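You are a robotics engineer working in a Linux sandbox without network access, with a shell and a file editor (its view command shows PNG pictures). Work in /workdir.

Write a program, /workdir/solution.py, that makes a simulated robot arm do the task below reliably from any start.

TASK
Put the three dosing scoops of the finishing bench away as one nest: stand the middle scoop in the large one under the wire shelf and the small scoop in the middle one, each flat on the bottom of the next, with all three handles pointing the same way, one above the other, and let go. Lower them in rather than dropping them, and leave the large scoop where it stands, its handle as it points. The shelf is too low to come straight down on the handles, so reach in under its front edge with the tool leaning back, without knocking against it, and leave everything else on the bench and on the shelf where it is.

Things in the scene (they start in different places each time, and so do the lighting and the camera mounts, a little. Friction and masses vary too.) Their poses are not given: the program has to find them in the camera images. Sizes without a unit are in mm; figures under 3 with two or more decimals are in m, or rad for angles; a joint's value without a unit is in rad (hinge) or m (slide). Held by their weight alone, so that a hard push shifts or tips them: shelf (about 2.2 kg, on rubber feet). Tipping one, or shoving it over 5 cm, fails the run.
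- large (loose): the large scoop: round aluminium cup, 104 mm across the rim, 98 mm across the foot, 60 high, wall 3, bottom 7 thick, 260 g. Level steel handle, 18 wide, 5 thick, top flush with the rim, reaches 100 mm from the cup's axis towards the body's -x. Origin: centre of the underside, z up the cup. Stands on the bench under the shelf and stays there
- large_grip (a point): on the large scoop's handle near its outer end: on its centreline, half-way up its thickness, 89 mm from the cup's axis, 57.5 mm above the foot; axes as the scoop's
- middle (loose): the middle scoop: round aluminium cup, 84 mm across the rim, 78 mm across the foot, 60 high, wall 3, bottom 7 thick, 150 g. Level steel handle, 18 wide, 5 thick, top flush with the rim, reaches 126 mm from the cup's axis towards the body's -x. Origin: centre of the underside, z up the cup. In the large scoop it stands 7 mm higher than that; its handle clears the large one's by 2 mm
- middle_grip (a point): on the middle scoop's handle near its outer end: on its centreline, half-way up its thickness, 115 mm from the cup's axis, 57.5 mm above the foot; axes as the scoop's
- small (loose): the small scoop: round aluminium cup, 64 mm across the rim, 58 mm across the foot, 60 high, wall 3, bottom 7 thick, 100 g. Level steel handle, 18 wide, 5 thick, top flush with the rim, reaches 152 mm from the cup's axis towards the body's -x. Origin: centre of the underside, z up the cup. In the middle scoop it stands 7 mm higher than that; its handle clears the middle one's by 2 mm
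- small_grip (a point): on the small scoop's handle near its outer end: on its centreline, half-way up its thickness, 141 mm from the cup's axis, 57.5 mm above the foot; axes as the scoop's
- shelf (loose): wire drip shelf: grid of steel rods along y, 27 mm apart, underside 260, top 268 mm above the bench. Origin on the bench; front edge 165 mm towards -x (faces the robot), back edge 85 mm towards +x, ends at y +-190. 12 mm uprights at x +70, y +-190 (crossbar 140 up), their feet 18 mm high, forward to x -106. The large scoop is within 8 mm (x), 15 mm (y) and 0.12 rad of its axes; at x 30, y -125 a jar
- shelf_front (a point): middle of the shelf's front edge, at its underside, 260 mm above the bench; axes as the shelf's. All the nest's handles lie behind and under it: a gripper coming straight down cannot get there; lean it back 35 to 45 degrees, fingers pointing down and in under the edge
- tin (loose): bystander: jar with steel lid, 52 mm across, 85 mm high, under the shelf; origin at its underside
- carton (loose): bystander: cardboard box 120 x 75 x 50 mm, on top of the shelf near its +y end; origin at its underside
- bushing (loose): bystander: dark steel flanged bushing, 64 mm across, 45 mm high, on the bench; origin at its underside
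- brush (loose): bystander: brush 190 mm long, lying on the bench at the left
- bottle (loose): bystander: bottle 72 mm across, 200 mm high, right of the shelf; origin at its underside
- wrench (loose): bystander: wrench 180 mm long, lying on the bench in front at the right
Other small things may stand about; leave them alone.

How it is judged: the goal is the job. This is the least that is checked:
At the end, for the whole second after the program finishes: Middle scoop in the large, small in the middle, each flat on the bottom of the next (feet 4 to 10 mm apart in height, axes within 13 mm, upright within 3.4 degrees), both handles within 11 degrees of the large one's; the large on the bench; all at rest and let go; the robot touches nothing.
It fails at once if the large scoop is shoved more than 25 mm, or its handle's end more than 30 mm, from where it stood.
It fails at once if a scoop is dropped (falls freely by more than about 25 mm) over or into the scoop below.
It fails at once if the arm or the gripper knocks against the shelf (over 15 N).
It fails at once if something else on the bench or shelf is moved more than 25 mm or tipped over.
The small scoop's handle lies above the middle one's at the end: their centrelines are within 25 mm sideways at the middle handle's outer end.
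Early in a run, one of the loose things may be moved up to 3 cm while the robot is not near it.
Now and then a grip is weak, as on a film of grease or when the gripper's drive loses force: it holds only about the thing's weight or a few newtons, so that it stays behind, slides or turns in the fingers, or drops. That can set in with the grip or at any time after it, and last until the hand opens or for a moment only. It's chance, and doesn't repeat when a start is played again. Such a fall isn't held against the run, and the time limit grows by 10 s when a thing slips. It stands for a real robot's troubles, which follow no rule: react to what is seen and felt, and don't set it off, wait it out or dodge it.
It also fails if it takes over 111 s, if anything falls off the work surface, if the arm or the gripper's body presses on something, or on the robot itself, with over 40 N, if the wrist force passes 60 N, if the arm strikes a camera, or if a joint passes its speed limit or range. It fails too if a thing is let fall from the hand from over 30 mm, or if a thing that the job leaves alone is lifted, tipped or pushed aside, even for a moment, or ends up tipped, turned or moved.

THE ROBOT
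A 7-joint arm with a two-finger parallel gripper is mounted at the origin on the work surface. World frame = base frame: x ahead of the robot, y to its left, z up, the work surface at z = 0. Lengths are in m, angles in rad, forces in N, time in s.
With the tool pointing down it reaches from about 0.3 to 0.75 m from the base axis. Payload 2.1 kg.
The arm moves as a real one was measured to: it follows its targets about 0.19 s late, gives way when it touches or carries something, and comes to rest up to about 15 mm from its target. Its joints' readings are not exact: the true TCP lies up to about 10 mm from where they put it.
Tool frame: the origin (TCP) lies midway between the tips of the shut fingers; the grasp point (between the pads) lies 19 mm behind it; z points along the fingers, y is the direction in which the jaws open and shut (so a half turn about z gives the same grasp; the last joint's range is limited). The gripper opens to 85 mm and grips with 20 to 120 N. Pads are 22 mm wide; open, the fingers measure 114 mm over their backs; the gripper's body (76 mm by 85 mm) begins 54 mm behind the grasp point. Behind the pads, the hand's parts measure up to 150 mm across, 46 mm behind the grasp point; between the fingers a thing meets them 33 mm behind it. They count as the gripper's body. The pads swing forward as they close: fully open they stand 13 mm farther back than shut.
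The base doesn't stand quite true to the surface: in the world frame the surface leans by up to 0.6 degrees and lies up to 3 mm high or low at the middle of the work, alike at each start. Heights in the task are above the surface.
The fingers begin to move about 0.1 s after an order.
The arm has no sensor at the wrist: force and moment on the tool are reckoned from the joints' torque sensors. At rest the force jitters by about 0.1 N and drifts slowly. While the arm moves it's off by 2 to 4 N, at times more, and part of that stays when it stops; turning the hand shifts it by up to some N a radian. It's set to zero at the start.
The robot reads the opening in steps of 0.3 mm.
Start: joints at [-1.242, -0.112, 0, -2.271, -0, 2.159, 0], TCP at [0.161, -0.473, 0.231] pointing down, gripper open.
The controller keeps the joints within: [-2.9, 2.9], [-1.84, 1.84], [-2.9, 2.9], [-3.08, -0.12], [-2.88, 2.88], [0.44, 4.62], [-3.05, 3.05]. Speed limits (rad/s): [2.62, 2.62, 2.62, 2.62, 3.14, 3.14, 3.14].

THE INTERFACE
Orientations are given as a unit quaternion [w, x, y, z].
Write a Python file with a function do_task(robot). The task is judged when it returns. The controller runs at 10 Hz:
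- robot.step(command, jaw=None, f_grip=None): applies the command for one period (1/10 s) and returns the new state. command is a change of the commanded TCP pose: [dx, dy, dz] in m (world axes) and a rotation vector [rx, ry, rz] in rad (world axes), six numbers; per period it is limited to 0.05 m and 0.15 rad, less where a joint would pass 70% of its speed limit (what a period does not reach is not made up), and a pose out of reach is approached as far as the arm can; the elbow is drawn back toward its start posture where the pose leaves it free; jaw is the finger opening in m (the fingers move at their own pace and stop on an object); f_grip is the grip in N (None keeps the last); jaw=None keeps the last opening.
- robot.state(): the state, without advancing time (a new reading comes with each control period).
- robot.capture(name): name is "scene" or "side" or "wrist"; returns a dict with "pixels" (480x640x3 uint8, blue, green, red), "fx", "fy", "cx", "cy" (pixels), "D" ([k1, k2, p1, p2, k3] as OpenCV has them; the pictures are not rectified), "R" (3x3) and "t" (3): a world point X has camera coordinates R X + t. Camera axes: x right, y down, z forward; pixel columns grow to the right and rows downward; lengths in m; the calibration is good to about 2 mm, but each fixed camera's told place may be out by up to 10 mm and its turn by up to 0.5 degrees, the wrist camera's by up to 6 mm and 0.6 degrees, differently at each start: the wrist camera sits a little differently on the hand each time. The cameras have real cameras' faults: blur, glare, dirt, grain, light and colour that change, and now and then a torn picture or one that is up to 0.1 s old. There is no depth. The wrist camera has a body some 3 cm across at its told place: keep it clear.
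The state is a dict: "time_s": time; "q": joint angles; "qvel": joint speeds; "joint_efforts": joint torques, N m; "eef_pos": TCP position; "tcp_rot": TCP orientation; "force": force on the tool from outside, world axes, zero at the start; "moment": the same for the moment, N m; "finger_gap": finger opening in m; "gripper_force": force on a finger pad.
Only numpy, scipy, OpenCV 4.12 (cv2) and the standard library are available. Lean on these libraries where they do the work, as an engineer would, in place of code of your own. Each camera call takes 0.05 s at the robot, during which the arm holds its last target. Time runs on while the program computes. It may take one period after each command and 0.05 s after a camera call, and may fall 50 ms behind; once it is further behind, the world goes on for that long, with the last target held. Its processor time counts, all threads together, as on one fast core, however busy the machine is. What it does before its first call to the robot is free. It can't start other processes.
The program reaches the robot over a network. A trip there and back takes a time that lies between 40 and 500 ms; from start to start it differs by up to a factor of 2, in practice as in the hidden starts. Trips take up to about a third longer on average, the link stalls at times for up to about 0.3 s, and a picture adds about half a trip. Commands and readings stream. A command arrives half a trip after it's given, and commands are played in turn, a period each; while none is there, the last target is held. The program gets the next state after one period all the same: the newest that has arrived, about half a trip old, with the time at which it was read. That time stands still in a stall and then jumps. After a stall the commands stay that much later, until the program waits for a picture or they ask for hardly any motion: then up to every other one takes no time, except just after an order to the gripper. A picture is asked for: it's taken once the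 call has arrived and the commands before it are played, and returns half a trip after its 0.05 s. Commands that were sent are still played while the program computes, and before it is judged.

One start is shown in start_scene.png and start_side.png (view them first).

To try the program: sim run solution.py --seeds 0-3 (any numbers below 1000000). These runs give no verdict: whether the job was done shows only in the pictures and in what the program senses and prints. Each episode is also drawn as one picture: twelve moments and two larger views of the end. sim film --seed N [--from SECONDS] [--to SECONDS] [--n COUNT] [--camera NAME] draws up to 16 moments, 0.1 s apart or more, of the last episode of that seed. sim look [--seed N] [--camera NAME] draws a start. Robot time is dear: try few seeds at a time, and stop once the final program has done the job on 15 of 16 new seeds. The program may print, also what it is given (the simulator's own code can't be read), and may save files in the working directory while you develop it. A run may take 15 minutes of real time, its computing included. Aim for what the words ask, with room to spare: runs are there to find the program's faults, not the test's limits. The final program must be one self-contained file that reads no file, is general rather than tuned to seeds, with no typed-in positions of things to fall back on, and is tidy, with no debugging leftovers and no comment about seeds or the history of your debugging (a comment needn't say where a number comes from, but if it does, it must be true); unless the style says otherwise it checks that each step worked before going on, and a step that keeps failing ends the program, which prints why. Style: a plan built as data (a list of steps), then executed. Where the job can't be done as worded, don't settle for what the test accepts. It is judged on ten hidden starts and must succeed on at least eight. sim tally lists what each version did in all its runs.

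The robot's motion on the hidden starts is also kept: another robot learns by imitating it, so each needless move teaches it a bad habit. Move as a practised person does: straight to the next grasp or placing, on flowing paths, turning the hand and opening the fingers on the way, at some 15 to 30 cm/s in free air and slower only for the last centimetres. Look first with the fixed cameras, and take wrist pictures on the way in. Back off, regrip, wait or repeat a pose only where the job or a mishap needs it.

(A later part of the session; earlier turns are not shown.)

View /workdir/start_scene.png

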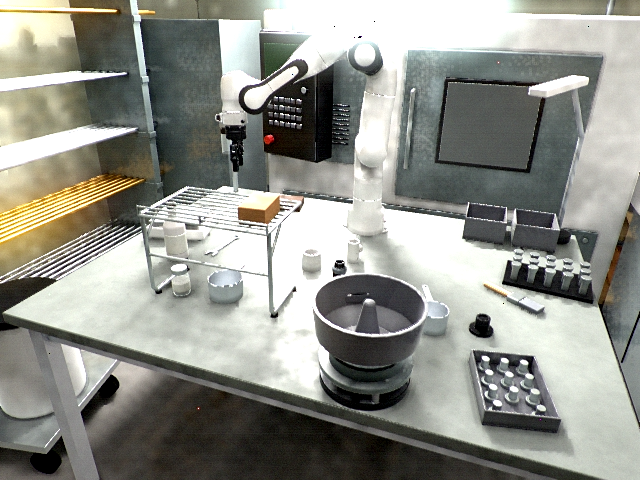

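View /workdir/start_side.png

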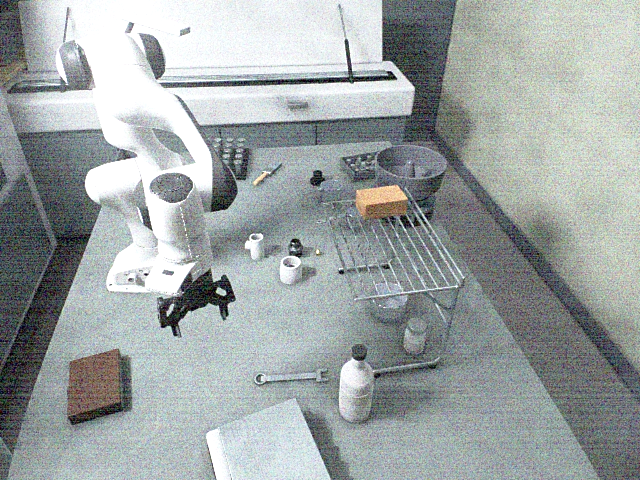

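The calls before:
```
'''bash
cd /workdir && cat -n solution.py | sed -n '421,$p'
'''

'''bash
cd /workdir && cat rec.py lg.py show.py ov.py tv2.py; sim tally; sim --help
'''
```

```text
   421	    slides = poses(grid(span(0.004, 0.004), [0], span(0.006, 0.002), span(0.06, 0.03)))
   422	    candidates = (turned[:, None] @ slides @ pose(-grip_point(name))).reshape(-1, 4, 4)
   423	    edges = scoop_edges(name, apply(grip_of(name, SAG) @ inv(tool), picture.eye))
   424	    edges = edges[(np.abs(edges[:, 1]) < 0.007) | (edges[:, 2] < 0.025)]
   425	    return fit_held(picture, name, candidates[np.argmax(picture.score(edges, candidates))], IN_HAND, others)
   426	
   427	
   428	def find_seated(picture, name, lower, guess, others):
   429	    """The best match for a scoop that stands on the floor of the one at pose lower."""
   430	    shifts = grid(span(0.008, 0.004), span(0.008, 0.002), [FLOOR], yaw_of(inv(lower) @ guess) + span(0.3, 0.03))
   431	    candidates = lower @ poses(shifts)
   432	    scores = picture.score(top_edges(name), candidates)
   433	    return best(fit_scoop(picture, name, candidates[i], SEATED, others, top_edges, widths=(1.5, 1.2, 1, 1, 1))
   434	                for i in peaks(shifts, scores, 3, 0.005))
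   435	
   436	
   437	def find_shelf(picture):
   438	    places = grid(np.arange(0.4, 0.85, 0.009), span(0.6, 0.009), [0], span(0.15, 0.15))
   439	    candidates = poses(places)
   440	    return best(picture.fit(lambda eye: shelf_edges(), candidates[i], [0.03, 0.03, 0.005, 0.006, 0.006, 0.2])
   441	                for i in peaks(places, picture.score(shelf_edges(3), candidates), 5, 0.02))
   442	
   443	
   444	# ---------------------------------------------------------------- the arm
   445	
   446	# Links as (a, d, alpha) in Craig's convention, with a rough mass at each link's origin.
   447	LINKS = [(0, 0.333, 0), (0, 0, -np.pi / 2), (0, 0.316, np.pi / 2), (0.0825, 0, np.pi / 2),
   448	         (-0.0825, 0.384, -np.pi / 2), (0, 0, np.pi / 2), (0.088, 0, np.pi / 2)]
   449	LINK_MASS = [0, 0, 3.0, 3.5, 1.5, 1.0, 1.0]
   450	TOOL_LENGTH, HAND_CENTRE, HAND_MASS = 0.2804, 0.13, 1.85    # from the last joint
   451	JOINT_STEP = 0.6 * PERIOD * np.array([2.62] * 4 + [3.14] * 3)
   452	WRIST_RADIUS = 0.228     # with the wrist much nearer to the shoulder, the elbow meets its stop
   453	
   454	# The controlled arm as springs, dampers and dry friction, fitted to recorded motions.
   455	JOINT_SPRING = np.diag([49.7, 11.7, 80.1, 14.1, 19.4, 18.7, 9.1])
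   456	TOOL_SPRING = np.diag([151.0] * 3 + [6.6] * 3)
   457	JOINT_DAMPER = np.diag([9.0, 3.8, 16.5, 3.6, 3.5, 2.9, 1.85])
   458	TOOL_DAMPER = np.diag([23.6] * 3 + [1.75] * 3)
   459	JOINT_FRICTION = np.array([0.92, 0.21, 0.49, 0.66, 0.63, 0.48, 0.28])
   460	STICKING = np.array([0.003] * 3 + [0.01] * 3)     # errors up to this size come and go with friction
   461	
   462	
   463	def jacobian_and_inertia(q):
   464	    T, frames = np.eye(4), []
   465	    for (a, d, alpha), angle in zip(LINKS, q):
   466	        ca, sa, c, s = np.cos(alpha), np.sin(alpha), np.cos(angle), np.sin(angle)
   467	        T = T @ np.array([[c, -s, 0, a], [s * ca, c * ca, -sa, -d * sa], [s * sa, c * sa, ca, d * ca], [0, 0, 0, 1]])
   468	        frames.append(T)
   469	    axes, origins = np.array(frames)[:, :3, 2], np.array(frames)[:, :3, 3]
   470	    points = np.vstack([origins, origins[-1] + np.outer([HAND_CENTRE, TOOL_LENGTH], axes[-1])])
   471	    speeds = np.cross(axes, points[:, None] - origins) * np.tri(9, 7)[..., None]
   472	    inertia = np.einsum("p,pik,pjk->ij", [*LINK_MASS, HAND_MASS, 0], speeds, speeds) + 0.11 * np.eye(7)
   473	    return np.vstack([speeds[-1].T, axes.T]), inertia
   474	
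   475	
   476	def within_reach(stance):
   477	    """The stance, moved forward if it would fold the elbow too far."""
   478	    wrist = apply(tool_pose(stance), [-LINKS[6][0], 0, -TOOL_LENGTH]) - [0, 0, LINKS[0][1]]
   479	    least = np.sqrt(max(WRIST_RADIUS ** 2 - wrist[1] ** 2 - wrist[2] ** 2, 0))
   480	    return stance + np.r_[max(least - wrist[0], 0) if least else 0, np.zeros(5)]
   481	
   482	
   483	def path(start, legs):
   484	    """Stances, one a period, along legs of (stance, speed), with corners and ends rounded."""
   485	    points = [start]
   486	    for stance, speed in legs:
   487	        change = stance - points[-1]
   488	        duration = max(norm(change[:3]) / speed, np.abs(change[3:]).max() / 0.6)
   489	        points += list(np.linspace(points[-1], stance, max(round(2 * duration / PERIOD), 1) + 1)[1:])
   490	    points = np.array([start] * 6 + [within_reach(p) for p in points[1:] + [points[-1]] * 6])
   491	    for size in (9, 5):
   492	        points = uniform_filter1d(points, size, axis=0, mode="nearest")
   493	    return points[::-2][::-1][1:]
   494	
   495	
   496	class Arm:
   497	    """Follows stances closely: allows for inertia, drag and friction, and trims away what is left."""
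   498	
   499	    def __init__(self, robot):
   500	        self.robot = robot
   501	        self.state = robot.state()
   502	        self.command = self.tool
   503	        self.trim = np.zeros(6)
   504	        self.jaw, self.grip, self.weight = OPEN_GAP, FIRM, 0.0
   505	        self.restart(self.tool)
   506	
   507	    @property
   508	    def tool(self):
   509	        T = pose(self.state["eef_pos"])
   510	        T[:3, :3] = Rotation.from_quat(self.state["tcp_rot"], scalar_first=True).as_matrix()
   511	        return T
   512	
   513	    @property
   514	    def pitch_moment(self):
   515	        """The moment that pulls the hand's nose down: the cleanest sign of a load."""
   516	        return -self.tool[:3, 1] @ self.state["moment"]
   517	
   518	    def restart(self, tool):
   519	        """Go on from where the arm really is."""
   520	        self.stance, self.recent = stance_of(tool), [tool] * 9
   521	
   522	    def settle(self, tool):
   523	        """At rest and free: trim away the error that friction doesn't explain, and go on from here."""
   524	        error = difference(tool, self.recent[0])
   525	        self.trim -= error - 0.6 * np.clip(error, -STICKING, STICKING)
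   526	        self.restart(tool)
   527	
   528	    def move(self, legs, until=None):
   529	        """Follow the legs; brake and return True as soon as until() holds."""
   530	        stances, force = path(self.stance, legs), self.state["force"]
   531	        for stance, following in zip(stances, [*stances[1:], stances[-1]]):
   532	            change = stance - self.stance
   533	            self.step(stance, following)
   534	            if norm(self.state["force"] - force) > KNOCK:
   535	                self.restart(self.tool)
   536	                self.wait(1)
   537	                raise Mishap("the hand met something")
   538	            if until is not None and until():
   539	                for share in (0.6, 0.3, 0.0):
   540	                    self.step(self.stance + share * change, self.stance + 1.4 * share * change, trim=False)
   541	                return True
   542	        return False
   543	
   544	    def wait(self, periods, until=None):
   545	        for _ in range(periods):
   546	            self.step(self.stance, self.stance, trim=False)
   547	            if until is not None and until():
   548	                return True
   549	        return False
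   550	
   551	    def step(self, stance, following, trim=True):
   552	        goal = tool_pose(stance)
   553	        J, _ = jacobian_and_inertia(self.state["q"])
   554	        speed = norm(J[:3] @ self.state["qvel"])
   555	        J, inertia = jacobian_and_inertia(self.state["q"] + np.linalg.pinv(J, 0.01) @ difference(goal, self.tool))
   556	        inverse = np.linalg.pinv(J, 0.01)
   557	        before, after = (inverse @ difference(*pair) / PERIOD
   558	                         for pair in ((goal, self.recent[0]), (tool_pose(following), goal)))
   559	        speeds = (before + after) / 2 + (np.eye(7) - inverse @ J) @ self.state["qvel"]
   560	        torques = (inertia @ (after - before) / PERIOD + (JOINT_DAMPER + J.T @ TOOL_DAMPER @ J) @ speeds
   561	                   + 0.9 * JOINT_FRICTION * np.tanh(speeds / 0.02) + self.weight * (J[2] - 0.1 * J[4]))
   562	        lead = J @ np.linalg.solve(JOINT_SPRING + J.T @ TOOL_SPRING @ J, torques) + self.trim
   563	        change = difference(goal, self.command) + lead
   564	        change /= max(1, norm(change[:3]) / 0.048, norm(change[3:]) / 0.14, *np.abs(inverse @ change) / JOINT_STEP)
   565	        self.state = self.robot.step(change, jaw=self.jaw, f_grip=self.grip)
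   566	        self.command[:3, 3] += change[:3]
   567	        self.command[:3, :3] = twist(change)[:3, :3] @ self.command[:3, :3]
   568	        self.stance, self.recent = stance, [goal] + self.recent[:-1]
   569	        if trim:
   570	            self.trim -= 0.1 / (1 + (speed / 0.05) ** 2) * np.clip(self.error(), -2 * STICKING, 2 * STICKING)
   571	
   572	    def error(self):
   573	        """The arm's distance from its recent path; how late it is along the path doesn't count."""
   574	        errors = np.array([difference(self.tool, T) for T in self.recent[1:]])
   575	        errors = np.linspace(errors[:-1], errors[1:], 10).reshape(-1, 6)
   576	        return errors[np.argmin(norm(errors * [1, 1, 1, 0.1, 0.1, 0.1], axis=1))]
   577	
   578	
   579	# ---------------------------------------------------------------- the job
   580	
   581	def below(name):
   582	    return SCOOPS[SCOOPS.index(name) - 1]
   583	
   584	
   585	def grasp_stance(name, T):
   586	    return stance_of((T if tilt_of(T) > 0.07 else upright(T)) @ grip_of(name))
   587	
   588	
   589	class Job:
   590	    """What is known of the bench, and the steps of the plan. A step raises Mishap if it fails."""
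   591	
   592	    def __init__(self, robot):
   593	        self.robot, self.arm = robot, Arm(robot)
   594	        self.shelf = None
   595	        self.scoops = {}                 # last known poses
   596	        self.nest = ["large"]            # the scoops that are in place
   597	        self.held = None                 # name of the scoop in the hand
   598	        self.hold = None                 # the tool's pose in that scoop's frame
   599	        self.hold_measured = False
   600	        self.told_mount = self.mount = None
   601	        self.empty_moment = 0.0
   602	
   603	    # ---- seeing and feeling
   604	
   605	    def look(self):
   606	        """A wrist picture, and the tool's pose when it was taken."""
   607	        picture = Picture(self.robot.capture("wrist"))
   608	        self.arm.state = self.robot.state()
   609	        tool = inv(picture.view) @ self.told_mount
   610	        picture.view = self.mount @ inv(tool)
   611	        picture.mask_hand(tool, self.arm.state["finger_gap"])
   612	        self.arm.settle(tool)
   613	        return picture, tool
   614	
   615	    def observe(self, measure, complaint):
   616	        """Look until measure(picture, tool) is content; a picture may be torn or blurred."""
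   617	        for _ in range(3):
   618	            if measure(*self.look()):
   619	                return
   620	        raise Mishap(complaint)
   621	
   622	    def nested(self):
   623	        return {name: self.scoops[name] for name in self.nest}
   624	
   625	    def open_side(self):
   626	        """The sign of the shelf's y on the side where the robot has the bench before it."""
   627	        return -np.sign(self.shelf[1, 3])
   628	
   629	    def find_loose(self, picture, names):
   630	        """Matches, by name, for the named scoops anywhere on the open bench, no two on one spot."""
   631	        spots = grid(np.arange(0.45, 0.8, 0.005), span(0.6, 0.005), [0])
   632	        spots = spots[(self.open_side() * apply(inv(self.shelf), spots)[:, 1] > -0.02)
   633	                      & (norm(spots, axis=1) > 0.52) & (norm(spots - picture.eye, axis=1) < 0.52), :2]
   634	        for T in (T for name, T in self.scoops.items() if name not in names):
   635	            spots = spots[norm(spots - T[:2, 3], axis=1) > 0.065]
   636	        yaws = np.arctan2(picture.view[2, 1], picture.view[2, 0]) + span(1.0, 0.02)
   637	        options = [[None] + [m for m in find_standing(picture, name, spots, 0.0, yaws, count=4)
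   638	                             if m.score >= GOOD_MATCH and self.can_grasp(name, m.pose)] for name in names]
   639	        choices = [{name: m for name, m in zip(names, choice) if m} for choice in product(*options)]
   640	        return max((choice for choice in choices
   641	                    if all(norm((a.pose - b.pose)[:2, 3]) > 0.07 for a, b in combinations(choice.values(), 2))),
   642	                   key=lambda choice: sum(m.score - GOOD_MATCH + 0.05 for m in choice.values()))
   643	
   644	    def measure_nest(self, picture, hiding):
   645	        """Update the poses of the scoops in the nest; True if all were seen."""
   646	        known = self.nested()
   647	        if len(known) == 1:
   648	            found = {"large": find_near(picture, "large", known["large"], 0.05, 0.25, hiding)}
   649	        else:
   650	            def moved_with(large):
   651	                return {**{name: large @ inv(known["large"]) @ T for name, T in known.items()}, **hiding}
   652	
   653	            spots = known["large"][:2, 3] + grid(span(0.024, 0.003), span(0.024, 0.003))
   654	            large = known["large"].copy()
   655	            large[:2, 3] = spots[np.argmax(cup_scores(picture, "large", spots, large[2, 3]))]
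   656	            found = {"large": fit_scoop(picture, "large", large, SHIFTED, moved_with(large), cup_edges)}
   657	            others = moved_with(found["large"].pose)
   658	            for name in self.nest[1:]:
   659	                found[name] = find_seated(picture, name, found[below(name)].pose, others[name], others)
   660	        if min(match.score for match in found.values()) < GOOD_MATCH:
   661	            return False
   662	        self.scoops.update({name: match.pose for name, match in found.items()})
   663	        return True
   664	
   665	    def measure_both(self, picture, tool):
   666	        """Update the held scoop's pose in the hand, and the nest; True if all were seen."""
   667	        name, others = self.held, self.nested()
   668	        if self.hold_measured:
   669	            expected = fit_held(picture, name, tool @ inv(self.hold), STILL_IN_HAND, others)
   670	        else:
   671	            expected = find_held(picture, name, tool, np.radians(np.arange(0, 7)), others)
   672	        turned = find_held(picture, name, tool, np.radians(np.arange(-9, 45, 1.5)), others)
   673	        held = turned if turned.score > expected.score + 0.07 else expected
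   674	        if held.score < GOOD_MATCH or not self.measure_nest(picture, {name: held.pose}):
   675	            return False
   676	        self.hold, self.hold_measured = inv(held.pose) @ tool, True
   677	        return True
   678	
   679	    def turn_in_hand(self):
   680	        """How much further the held scoop hangs nose down than a well held one."""
   681	        return stance_of(self.hold)[4] - LEAN - SAG
< truncated lines 262-287 >
... GRIP_PAST + RIM[self.held]
   708	                legs.append((shifted(door, min(0, (self.shelf_gap(door) - 0.04) * 1.4, to_post - 0.05)), speed))
   709	        return legs + [(goal, speed)]
   710	
   711	    def way_down_from_start(self):
   712	        """Lean the tool first and sink then, so that shoulder and wrist never stretch out together."""
   713	        start = self.arm.stance
   714	        x, y, _ = apply(self.shelf, [SHELF_FRONT - 0.07, 0, 0])
   715	        low = np.array([x, y, TRAVEL_HEIGHT + 0.015, np.arctan2(y, x), LEAN, 0])
   716	        heading, radius = (start[3] + low[3]) / 2, norm(start[:2])
   717	        leaning = np.array([radius * np.cos(heading), radius * np.sin(heading), start[2], heading, LEAN, 0])
   718	        return [(leaning, FAST), (low, FAST)]
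   719	
   720	    def travel(self, goal):
   721	        legs = self.way_down_from_start() if self.arm.stance[4] < LEAN / 2 else []
   722	        self.arm.move(legs + self.way_to(legs[-1][0] if legs else self.arm.stance, goal))
   723	
   724	    def can_grasp(self, name, T):
   725	        """Whether the leaning hand can get at the handle of a scoop at T."""
   726	        stance = grasp_stance(name, T)
   727	        under_shelf = abs(apply(inv(self.shelf), stance[:3])[1]) < SHELF_END + 0.06
   728	        return (norm(within_reach(stance) - stance) < 0.004 and abs(stance[3]) < 0.9
   729	                and not (under_shelf and self.shelf_gap(shifted(stance, 0, 0, 0.02)) < 0.012))
   730	
   731	    def stance_over_nest(self, ahead, left, rise):
   732	        """The stance that holds the scoop rise above its seat, nose up if the shelf calls for it."""
   733	        lower = self.scoops[below(self.held)]
   734	        heading = (yaw_of(lower) + yaw_of(self.scoops["large"])) / 2
   735	        seat = pose(lower[:3, 3], heading) @ pose([ahead, left, FLOOR + rise])
   736	        droop = max(self.turn_in_hand() - np.radians(5), 0)
   737	        for tip in np.radians(np.arange(0, 9, 0.5)):
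   738	            stance = stance_of(seat @ pose([0, 0, tip * RIM[self.held]], pitch=droop - tip) @ self.hold)
   739	            if self.shelf_gap(stance) > 0.012:
   740	                break
   741	        return stance
   742	
   743	    # ---- steps
   744	
   745	    def survey(self, name):
   746	        """Find the shelf with the fixed cameras, and the fingers with the wrist's."""
   747	        pictures = [Picture(self.robot.capture(camera)) for camera in ("scene", "side")]
   748	        wrist = Picture(self.robot.capture("wrist"))
   749	        state = self.arm.state = self.robot.state()
   750	        tool, pads = self.arm.tool, pad_edges(state["finger_gap"])
   751	        candidates = tool @ poses(grid(*[span(0.008, 0.002)] * 3, [0]))
   752	        fingers = wrist.fit(lambda eye: pads, candidates[np.argmax(wrist.score(pads, candidates))],
   753	                            [0.005] * 3 + [1e-4] * 3)
   754	        if fingers.score < GOOD_MATCH:
   755	            raise Mishap("the wrist camera does not show the fingers")
   756	        self.told_mount, self.mount = wrist.view @ tool, wrist.view @ fingers.pose
   757	
   758	        shelves = [find_shelf(picture) for picture in pictures]
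   759	        places = np.array([[*match.pose[:2, 3], yaw_of(match.pose)] for match in shelves])
   760	        if min(match.score for match in shelves) < 0.25 or norm(places[0, :2] - places[1, :2]) > 0.06:
   761	            raise Mishap("the fixed cameras do not agree on the shelf")
   762	        x, y, yaw = places.mean(axis=0)
   763	        self.shelf = self.scoops["large"] = pose([x, y, 0], yaw)
   764	
   765	    def approach(self, name):
   766	        """Go to just short of the scoop's handle, looking for it on the way if need be, and measure it."""
   767	        outlooks = [self.outlook(beyond) for beyond in (0.18, 0.0, 0.32)]
   768	        for _ in range(5):
   769	            if name in self.scoops:
   770	                self.travel(shifted(grasp_stance(name, self.scoops[name]), -0.03, 0, 0.055))
   771	            elif outlooks:
   772	                self.travel(outlooks.pop(0))
   773	            else:
   774	                break
   775	            if self.spot(name) and norm((grasp_stance(name, self.scoops[name]) - self.arm.stance)[:2]) < 0.075:
   776	                return
   777	        raise Defeat(f"the {name} scoop is not to be seen standing where the hand can get at it")
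   778	
   779	    def outlook(self, beyond):
   780	        """A stance that overlooks the bench, the given way past the shelf's end."""
   781	        _, y, _ = apply(self.shelf, [SHELF_FRONT, self.open_side() * (SHELF_END + beyond), 0])
   782	        return np.array([OUTLOOK_AHEAD, y, TRAVEL_HEIGHT, 0.7 * np.arctan2(y, OUTLOOK_AHEAD), LEAN, 0])
   783	
   784	    def spot(self, name):
   785	        """Look for a scoop where it was thought to be, then, with any other missing one, all around."""
   786	        guess = self.scoops.pop(name, None)
   787	        for _ in range(2):
   788	            picture, _ = self.look()
   789	            match = NO_MATCH if guess is None else find_near(picture, name, guess, 0.045, 0.5)
   790	            if match.score >= GOOD_MATCH and self.can_grasp(name, match.pose):
   791	                self.scoops[name] = match.pose
   792	            missing = [other for other in SCOOPS if other not in self.scoops]
   793	            if missing:
   794	                self.scoops.update({other: m.pose for other, m in self.find_loose(picture, missing).items()})
   795	            if name in self.scoops:
   796	                return True
   797	        return False
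   798	
   799	    def grasp(self, name):
   800	        arm, stance = self.arm, grasp_stance(name, self.scoops[name])
   801	        arm.move([(shifted(stance, -0.01, 0, 0.02), NEAR), (stance, SLOW)])
   802	        self.empty_moment = arm.pitch_moment
   803	        arm.jaw, arm.grip = 0.0, FIRM
   804	        arm.wait(14, until=lambda: arm.state["finger_gap"] < 0.022 and arm.state["gripper_force"] > 0.5 * FIRM)
   805	        if not self.handle_in_fingers():
   806	            raise Mishap(f"the fingers did not close on the {name} scoop's handle")
   807	        self.held, self.hold, self.hold_measured = name, grip_of(name, SAG), False
   808	
   809	    def carry(self, name):
   810	        """Lift the scoop and bring it in under the shelf, to just beside the nest."""
   811	        arm, light = self.arm, []
   812	
   813	        def slipped():
   814	            if arm.state["eef_pos"][2] > lifted[2] - 0.05:
   815	                light.append(self.load() < 0.5)
   816	            return not self.handle_in_fingers() or light[-2:] == [True, True]
   817	
   818	        arm.weight = WEIGHT[name]
   819	        lifted = shifted(arm.stance, 0, 0, CARRY_HEIGHT) + [0, 0, 0, 0, SAG, 0]
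   820	        beside = self.stance_over_nest(-0.045, 0.10, CARRY_HEIGHT - FLOOR)
   821	        if arm.move([(lifted, 0.18)] + self.way_to(lifted, beside), until=slipped):
   822	            raise Mishap(f"the {name} scoop slipped in the fingers")
   823	        self.observe(self.measure_both, f"the {name} scoop and the nest are not both to be seen")
   824	        if abs(self.turn_in_hand()) > np.radians(6):
   825	            raise Mishap(f"the {name} scoop has turned in the fingers")
   826	
   827	    def line_up(self, name):
   828	        """Hold the scoop over the mouth of the one below, and measure the two against each other."""
   829	        self.arm.move([(self.stance_over_nest(-0.005, 0, CUP_HEIGHT - FLOOR + 0.015), NEAR)],
   830	                      until=lambda: not self.handle_in_fingers())
   831	        self.check_over_nest(name)
   832	
   833	    def check_over_nest(self, name):
   834	        if not self.handle_in_fingers():
   835	            raise Mishap(f"the {name} scoop slipped out of the fingers")
   836	        self.observe(self.measure_both, f"the {name} scoop and the nest are not both to be seen")
   837	
   838	    def lower(self, name):
   839	        """Lower the scoop until the one below takes its weight; aim anew if it meets the rim."""
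   840	        arm, rim = self.arm, CUP_HEIGHT - FLOOR
   841	        for _ in range(3):
   842	            legs = self.way_into_nest(name)
   843	            seat, loads = legs[-1][0][2] + 0.007, []
   844	
   845	            def touched():
   846	                loads.append(self.load())
   847	                height = arm.state["eef_pos"][2] - seat
   848	                borne = np.mean(loads[-2:]) < np.median(loads) - (0.3 if height < 0.008 else 0.6)
   849	                return borne and (height < 0.008 or height > rim - 0.012 and arm.grip == FIRM)
   850	
   851	            if not arm.move(legs, until=lambda: touched() or not self.handle_in_fingers()):
   852	                arm.wait(3, until=touched)
   853	            if arm.state["eef_pos"][2] - seat < 0.012:
   854	                return
   855	            self.check_over_nest(name)
   856	        raise Mishap(f"the {name} scoop does not go into the {below(name)} one")
   857	
   858	    def way_into_nest(self, name):
   859	        arm, rim = self.arm, CUP_HEIGHT - FLOOR
   860	        mouth = self.stance_over_nest(0, 0, rim + 0.007)
   861	        if norm((mouth - arm.stance)[:2]) < 0.004 and arm.stance[2] < mouth[2]:
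   862	            mouth = arm.stance
   863	        if self.turn_in_hand() > np.radians(6):
   864	            # A drooping scoop is led in by its foot, and set straight by the floor it meets.
   865	            arm.grip, self.hold = EASED, grip_of(name, SAG)
   866	            mouth[2] = min(mouth[2], arm.stance[2])
   867	        return [(mouth, SLOW), (self.stance_over_nest(0, 0, 0.010), 0.07),
   868	                (self.stance_over_nest(0, 0, 0.002), 0.03), (self.stance_over_nest(0, 0, -0.007), CREEP)]
   869	
   870	    def release(self, name):
   871	        """Let go, draw back, and see that the scoop sits as it should."""
   872	        self.let_go()
   873	        if not self.in_nest(name):
   874	            raise Mishap(f"the {name} scoop does not sit flat and in line in the {below(name)} one")
   875	
   876	    def in_nest(self, name):
   877	        """Whether the scoop is seen to be in its place. If it is in the nest at all, its pose is noted."""
   878	        earlier, self.scoops[name] = self.scoops[name], self.scoops[below(name)] @ pose([0, 0, FLOOR])
   879	        self.nest.append(name)
   880	        seated = any(self.measure_nest(self.look()[0], {}) for _ in range(2))
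   881	        if not seated:
   882	            self.scoops[name] = earlier
   883	        elif all(abs(yaw_of(inv(T) @ self.scoops[name])) < np.radians(8) for T in self.nested().values()):
   884	            return True
   885	        self.nest.pop()
   886	        return False
   887	
   888	    def let_go(self):
   889	        arm = self.arm
   890	        arm.restart(arm.tool)
   891	        arm.jaw, arm.weight, self.held = OPEN_GAP, 0.0, None
   892	        arm.wait(3)
   893	        rise = max(TRAVEL_HEIGHT + 0.005 - arm.stance[2], 0)
   894	        arm.move([(shifted(arm.stance, -0.05, 0, rise) * [1, 1, 1, 1, 1, 0], NEAR)])
   895	
   896	    # ---- mishaps
   897	
   898	    def recover(self, name):
   899	        """Get the hand empty and clear, so that the scoop can be fetched again."""
   900	        if self.held:
   901	            resting = upright(self.arm.tool @ inv(grip_of(name)))
   902	            resting[2, 3] = 0.0
   903	            over_nest = norm((resting - self.scoops["large"])[:2, 3]) < RIM["large"]
   904	            if self.handle_in_fingers() and not over_nest:
   905	                resting = self.free_place(name, resting)
   906	                self.put_down(name, resting)
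   907	            self.scoops[name] = resting
   908	            self.let_go()
   909	            if over_nest:
   910	                self.in_nest(name)
   911	        elif self.arm.jaw < OPEN_GAP:
   912	            self.let_go()
   913	
   914	    def free_place(self, name, near):
   915	        """The pose nearest to near at which the scoop stands clear of the others and the shelf's feet."""
   916	        things = [apply(self.shelf, line((SHELF_TOE, y, 0), (SHELF_POST, y, 0), 20)[:, :3])
   917	                  for y in (-SHELF_END, SHELF_END)]
   918	        things += [apply(T, scoop_edges(other, np.array([-1.0, 0, 1]))[:, :3])
   919	                   for other, T in self.scoops.items() if other != name]
   920	        things = np.vstack(things)[:, :2]
   921	        shifts = grid(span(0.02, 0.01), span(0.16, 0.01))
   922	        for shift in shifts[np.argsort(norm(shifts, axis=1))]:
   923	            T = pose([*shift, 0]) @ near
   924	            x, y = (np.c_[things, np.zeros(len(things)), np.ones(len(things))] @ inv(T).T)[:, :2].T
   925	            beside_handle = (np.abs(y) < 0.05) & (x < -RIM[name] - 0.05)
   926	            if np.hypot(x - np.clip(x, -0.04, 0), y).min() > RIM[name] + 0.012 and not beside_handle.any():
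   927	                return T
   928	        return near
   929	
   930	    def put_down(self, name, resting):
   931	        """Stand the scoop on the bench, with the grip eased so that the bench can set it straight."""
   932	        arm, stance = self.arm, stance_of(resting @ grip_of(name))
   933	        above = np.r_[stance[:2], max(arm.stance[2], stance[2]), stance[3:]]
   934	        arm.grip, arm.weight = EASED, 0.0
   935	        arm.move([(above, NEAR), (shifted(stance, 0, 0, 0.012), 0.08), (stance, 0.04)])
   936	
   937	
   938	# ---------------------------------------------------------------- the plan
   939	
   940	Step = namedtuple("Step", "action scoop retry_from")
   941	
   942	PLAN = [Step(Job.survey, "middle", Job.survey)] + [
   943	    Step(action, scoop, Job.approach)
   944	    for scoop in ("middle", "small")
   945	    for action in (Job.approach, Job.grasp, Job.carry, Job.line_up, Job.lower, Job.release)]
   946	
   947	
   948	def do_task(robot):
   949	    job, failures, index = Job(robot), Counter(), 0
   950	    while index < len(PLAN):
   951	        step = PLAN[index]
   952	        try:
   953	            if step.scoop not in job.nest:
   954	                step.action(job, step.scoop)
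   955	            index += 1
   956	        except Mishap as mishap:
   957	            print(f"{job.arm.state['time_s']:.1f} s, {step.action.__name__}: {mishap}")
   958	            job.recover(step.scoop)
   959	            failures[step] += 1
   960	            hopeless = isinstance(mishap, Defeat) or failures[step] >= TRIES or job.arm.state["time_s"] > LAST_START
   961	            if hopeless and step.scoop not in job.nest:
   962	                print(f"Giving up: {mishap}.")
   963	                return
   964	            index = [(s.action, s.scoop) for s in PLAN].index((step.retry_from, step.scoop))
   965	    print("The three scoops are nested.")
```

```text

import pickle as _pk,glob as _gl,traceback as _tb,os as _os
_do=do_task
def _sh(n,T,sc=0): print('   ',n,'%.2f'%sc,*['%.1f'%v for v in T[:3,3]*1e3],'|',*['%.1f'%v for v in np.degrees(Rotation.from_matrix(T[:3,:3]).as_euler('ZYX'))])
class _Rec:
    def __init__(s,r): s.r=r;s.log=[];s.pics=[];s.tag=None;s.st=None;s.job=None
    def state(s): return s.r.state()
    def step(s,d,jaw=None,f_grip=None):
        jaw,f_grip=_hook(s,jaw,f_grip)
        o=s.r.step(d,jaw=jaw,f_grip=f_grip);s.log.append(dict(d=np.array(d),jaw=jaw,s=o,note=(s.st,s.job.arm.trim.copy()),tag=s.tag));return o
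    def capture(s,n):
        s0=s.r.state();c=s.r.capture(n);j=s.job
        s.pics.append(dict(tag=s.tag,name=n,cam=c,s0=s0,s=s.r.state(),i=len(s.log),job=dict(scoops=dict(j.scoops),nest=list(j.nest),held=j.held,hold=j.hold)));return c
def _hook(s,jaw,f): return jaw,f
def _wrap():
    global fit_held,find_seated
    mn=find_seated;fh=fit_held
    def fit_held(*a):
        m=fh(*a);_S.append('h%.2f'%m.score);return m
    def find_seated(*a):
        m=mn(*a);_S.append('s%.2f'%m.score);return m
    st=Arm.step
    def step(self,stance,*a,**k): self.robot.st=np.array(stance);return st(self,stance,*a,**k)
    Arm.step=step
    ji=Job.__init__
    def init(self,robot): robot.job=self;ji(self,robot)
    Job.__init__=init
    m={}
    for p in PLAN:
        if p.action not in m:
            def w(job,name,f=p.action):
                job.robot.tag=f.__name__+'_'+name;f(job,name)
                if _V:
                    t='%.1f %s'%(job.arm.state['time_s'],job.robot.tag);n=f.__name__;t+=' '+','.join(_S);_S.clear()
                    if n=='survey': _sh(t+' shelf',job.shelf)
                    if n=='approach': _sh(t,job.scoops[name])
                    if n in('carry','line_up'): _sh(t+' held-lower',inv(job.scoops[below(name)])@job.arm.recent[0]@inv(job.hold));_sh('       hold',job.hold@np.diag([1,-1,-1,1]));_sh('       large',job.scoops['large']);print('        gap %.1f lean %.1f'%(job.shelf_gap(job.arm.stance)*1e3,np.degrees(job.arm.stance[4])))
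                    if n=='release':
                        _sh(t+' large',job.scoops['large'])
                        for k in job.nest[1:]: _sh('       '+k,inv(job.scoops[below(k)])@job.scoops[k])
            w.__name__=p.action.__name__;m[p.action]=w
    PLAN[:]=[Step(m[p.action],p.scoop,m[p.retry_from]) for p in PLAN]
_V=True;_S=[]
def do_task(robot):
    _wrap();r=_Rec(robot);s0=robot.state()
    try: _do(r)
    except Exception: print(_tb.format_exc())
    r.tag='end'
    for n in('scene','side'): r.capture(n)
    n=len(_gl.glob('/workdir/data/r_*'))
    while True:
        try: f=open('/workdir/data/r_%d.pkl'%n,'xb');break
        except FileExistsError: n+=1
    print('record',n);_pk.dump(dict(log=r.log,pics=r.pics,s0=s0),f)
import pickle,sys,numpy as np
from kin import *
np.set_printoptions(precision=1,suppress=True,linewidth=220,floatmode='fixed')
d=pickle.load(open(f'data/r_{sys.argv[1]}.pkl','rb'));a,b=float(sys.argv[2]),float(sys.argv[3])
tags={p['i']:p['tag'] for p in d['pics']}
f=lambda v,p=1:' '.join(f'{x:6.{p}f}' for x in v)
for i,l in enumerate(d['log']):
    s=l['s']
    if a<=s['time_s']<=b:
        if i in tags: print('--',tags[i])
        g,bias=l['note'];e=(Rot.from_matrix(qR(s['tcp_rot']))*tool(g[3],g[4]).inv()).as_rotvec()
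        print(f"{s['time_s']:5.2f}",f(g[:3]*1e3,0),'|',f((s['eef_pos']-g[:3])*1e3),'|',f(np.degrees(e)),'| b',f(bias[:3]*1e3),'| F',f(s['force']),'M',f(s['moment'],2),f"{s['finger_gap']*1e3:.1f} {s['gripper_force']:.0f} q4 {s['q'][3]:.2f}")
import pickle,sys,cv2,numpy as np
d=pickle.load(open(f'data/r_{sys.argv[1]}.pkl','rb'));ims=[];full=len(sys.argv)>2
for k,p in enumerate(d['pics']):
    if p['name']=='wrist' or full:
        c=p['cam']['pixels'];c=c if full else c[150:350,200:440];v=cv2.resize(cv2.convertScaleAbs(c,alpha=125/c[:150].mean()),(640,480) if full else (480,400),interpolation=cv2.INTER_CUBIC)
        cv2.putText(v,f"{k} {p['tag']} {p['s']['time_s']:.1f}",(5,20),0,.6,(0,255,255),1);ims.append(v)
ims=[ims[int(i)] for i in sys.argv[2].split(',')] if full else ims[1:17];w=3 if full else 4
while len(ims)%w: ims.append(ims[0]*0)
cv2.imwrite('v.png',np.vstack([np.hstack(ims[i:i+w]) for i in range(0,len(ims),w)]))
from tv2 import *
def overlay(P,pix,bodies,centre=None,size=(130,120),k=5):
    c=P.project(apply(centre if centre is not None else list(bodies.values())[0],[0,0,.045])).astype(int);x0=int(np.clip(c[0]-size[0]//2,0,640-size[0]));y0=int(np.clip(c[1]-size[1]//2,0,480-size[1]))
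    im=pix[y0:y0+size[1],x0:x0+size[0]];v=cv2.convertScaleAbs(im,alpha=125/im[:40].mean());v[P.mask[y0:y0+size[1],x0:x0+size[0]]==0,0]+=50
    v=cv2.resize(v,None,fx=k,fy=k,interpolation=cv2.INTER_CUBIC)
    for n,T in bodies.items():
        pts=apply(T,scoop_edges(n,apply(inv(T),P.eye))[:,:3]);h=np.any([hidden_by_scoop(m,O,pts,P.eye) for m,O in bodies.items()],0)
        for u,w in P.project(pts[~h]): cv2.circle(v,(int((u-x0+.5)*k),int((w-y0+.5)*k)),1,dict(large=(0,255,0),middle=(0,0,255),small=(255,255,0))[n],-1)
    return v
def tile(ims,w=3):
    while len(ims)%w: ims.append(ims[0]*0)
    cv2.imwrite('v.png',np.vstack([np.hstack(ims[i:i+w]) for i in range(0,len(ims),w)]))

import solution as _S
_fh,_fs=_S.fit_held,_S.find_seated
def _a(*a):
    m=_fh(*a);print('h%.2f'%m.score,end=' ');return m
def _b(*a):
    m=_fs(*a);print('s%.2f'%m.score,end=' ');return m
_S.fit_held,_S.find_seated=_a,_b
import pickle,time,sys,glob
from solution import *
np.set_printoptions(precision=1,suppress=True,linewidth=200)
def sh(n,m): print('   ',n,'%.2f'%m.score,m.pose[:3,3]*1e3,np.degrees(Rotation.from_matrix(m.pose[:3,:3]).as_euler('ZYX')))
class Replay:
    def __init__(s,pics): s.q=list(pics);s.s=pics[0]['s']
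    def state(s): return s.s
    def capture(s,n): p=s.q.pop(0);assert p['name']==n;s.s=p['s'];return p['cam']
if __name__=='__main__':
  for f in sorted(glob.glob('data/p1_*'))+['data/r_0.pkl']:
    d=pickle.load(open(f,'rb'));r=Replay(d['pics'][:3]);j=Job(r);t=time.time();j.survey('middle')
    print(f,round(time.time()-t,2),difference(inv(j.told_mount)@j.mount,np.eye(4))[:3]*1e3);sh('shelf',Match(0,j.shelf));sh('rough',Match(0,j.scoops['middle']))
    for p in d['pics']:
        if p['name']=='wrist' and p['tag'] in('C','D','middle_pre','small_pre'):
            r.q=[p];P,tool=j.look();j.scoops={'large':j.shelf}
            for n in('middle','small'):
                t=time.time();m=j.find_anywhere(P,n);sh(f"{p['tag']} {n} {time.time()-t:.2f}s",m)
                if m.score>.25:j.scoops[n]=m.pose
            j.scoops['small2']=j.scoops.get('small',np.eye(4));RIM['small2']=.032;sh('      false small',j.find_anywhere(P,'small'))
version 1, probe0.py: 1 runs, on seeds 1; peak wrist force 0 N, highest fall 0 mm, largest shift of a thing to be left alone 0 mm
version 2, probe1.py: 4 runs, on seeds 1-4; peak wrist force 2 N, highest fall 0 mm, largest shift of a thing to be left alone 0 mm
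version 3, dev.py: 1 runs, on seeds 2; peak wrist force 3 N, highest fall 0 mm, largest shift of a thing to be left alone 0 mm
version 4, dev.py: 2 runs, on seeds 5-6; peak wrist force 58 N, highest fall 794 mm, largest shift of a thing to be left alone 1369 mm
The program as it stands hasn't run.
usage: sim [-h] {run,look,film,tally} ...

positional arguments:
  {run,look,film,tally}

options:
  -h, --help            show this help message and exit
```

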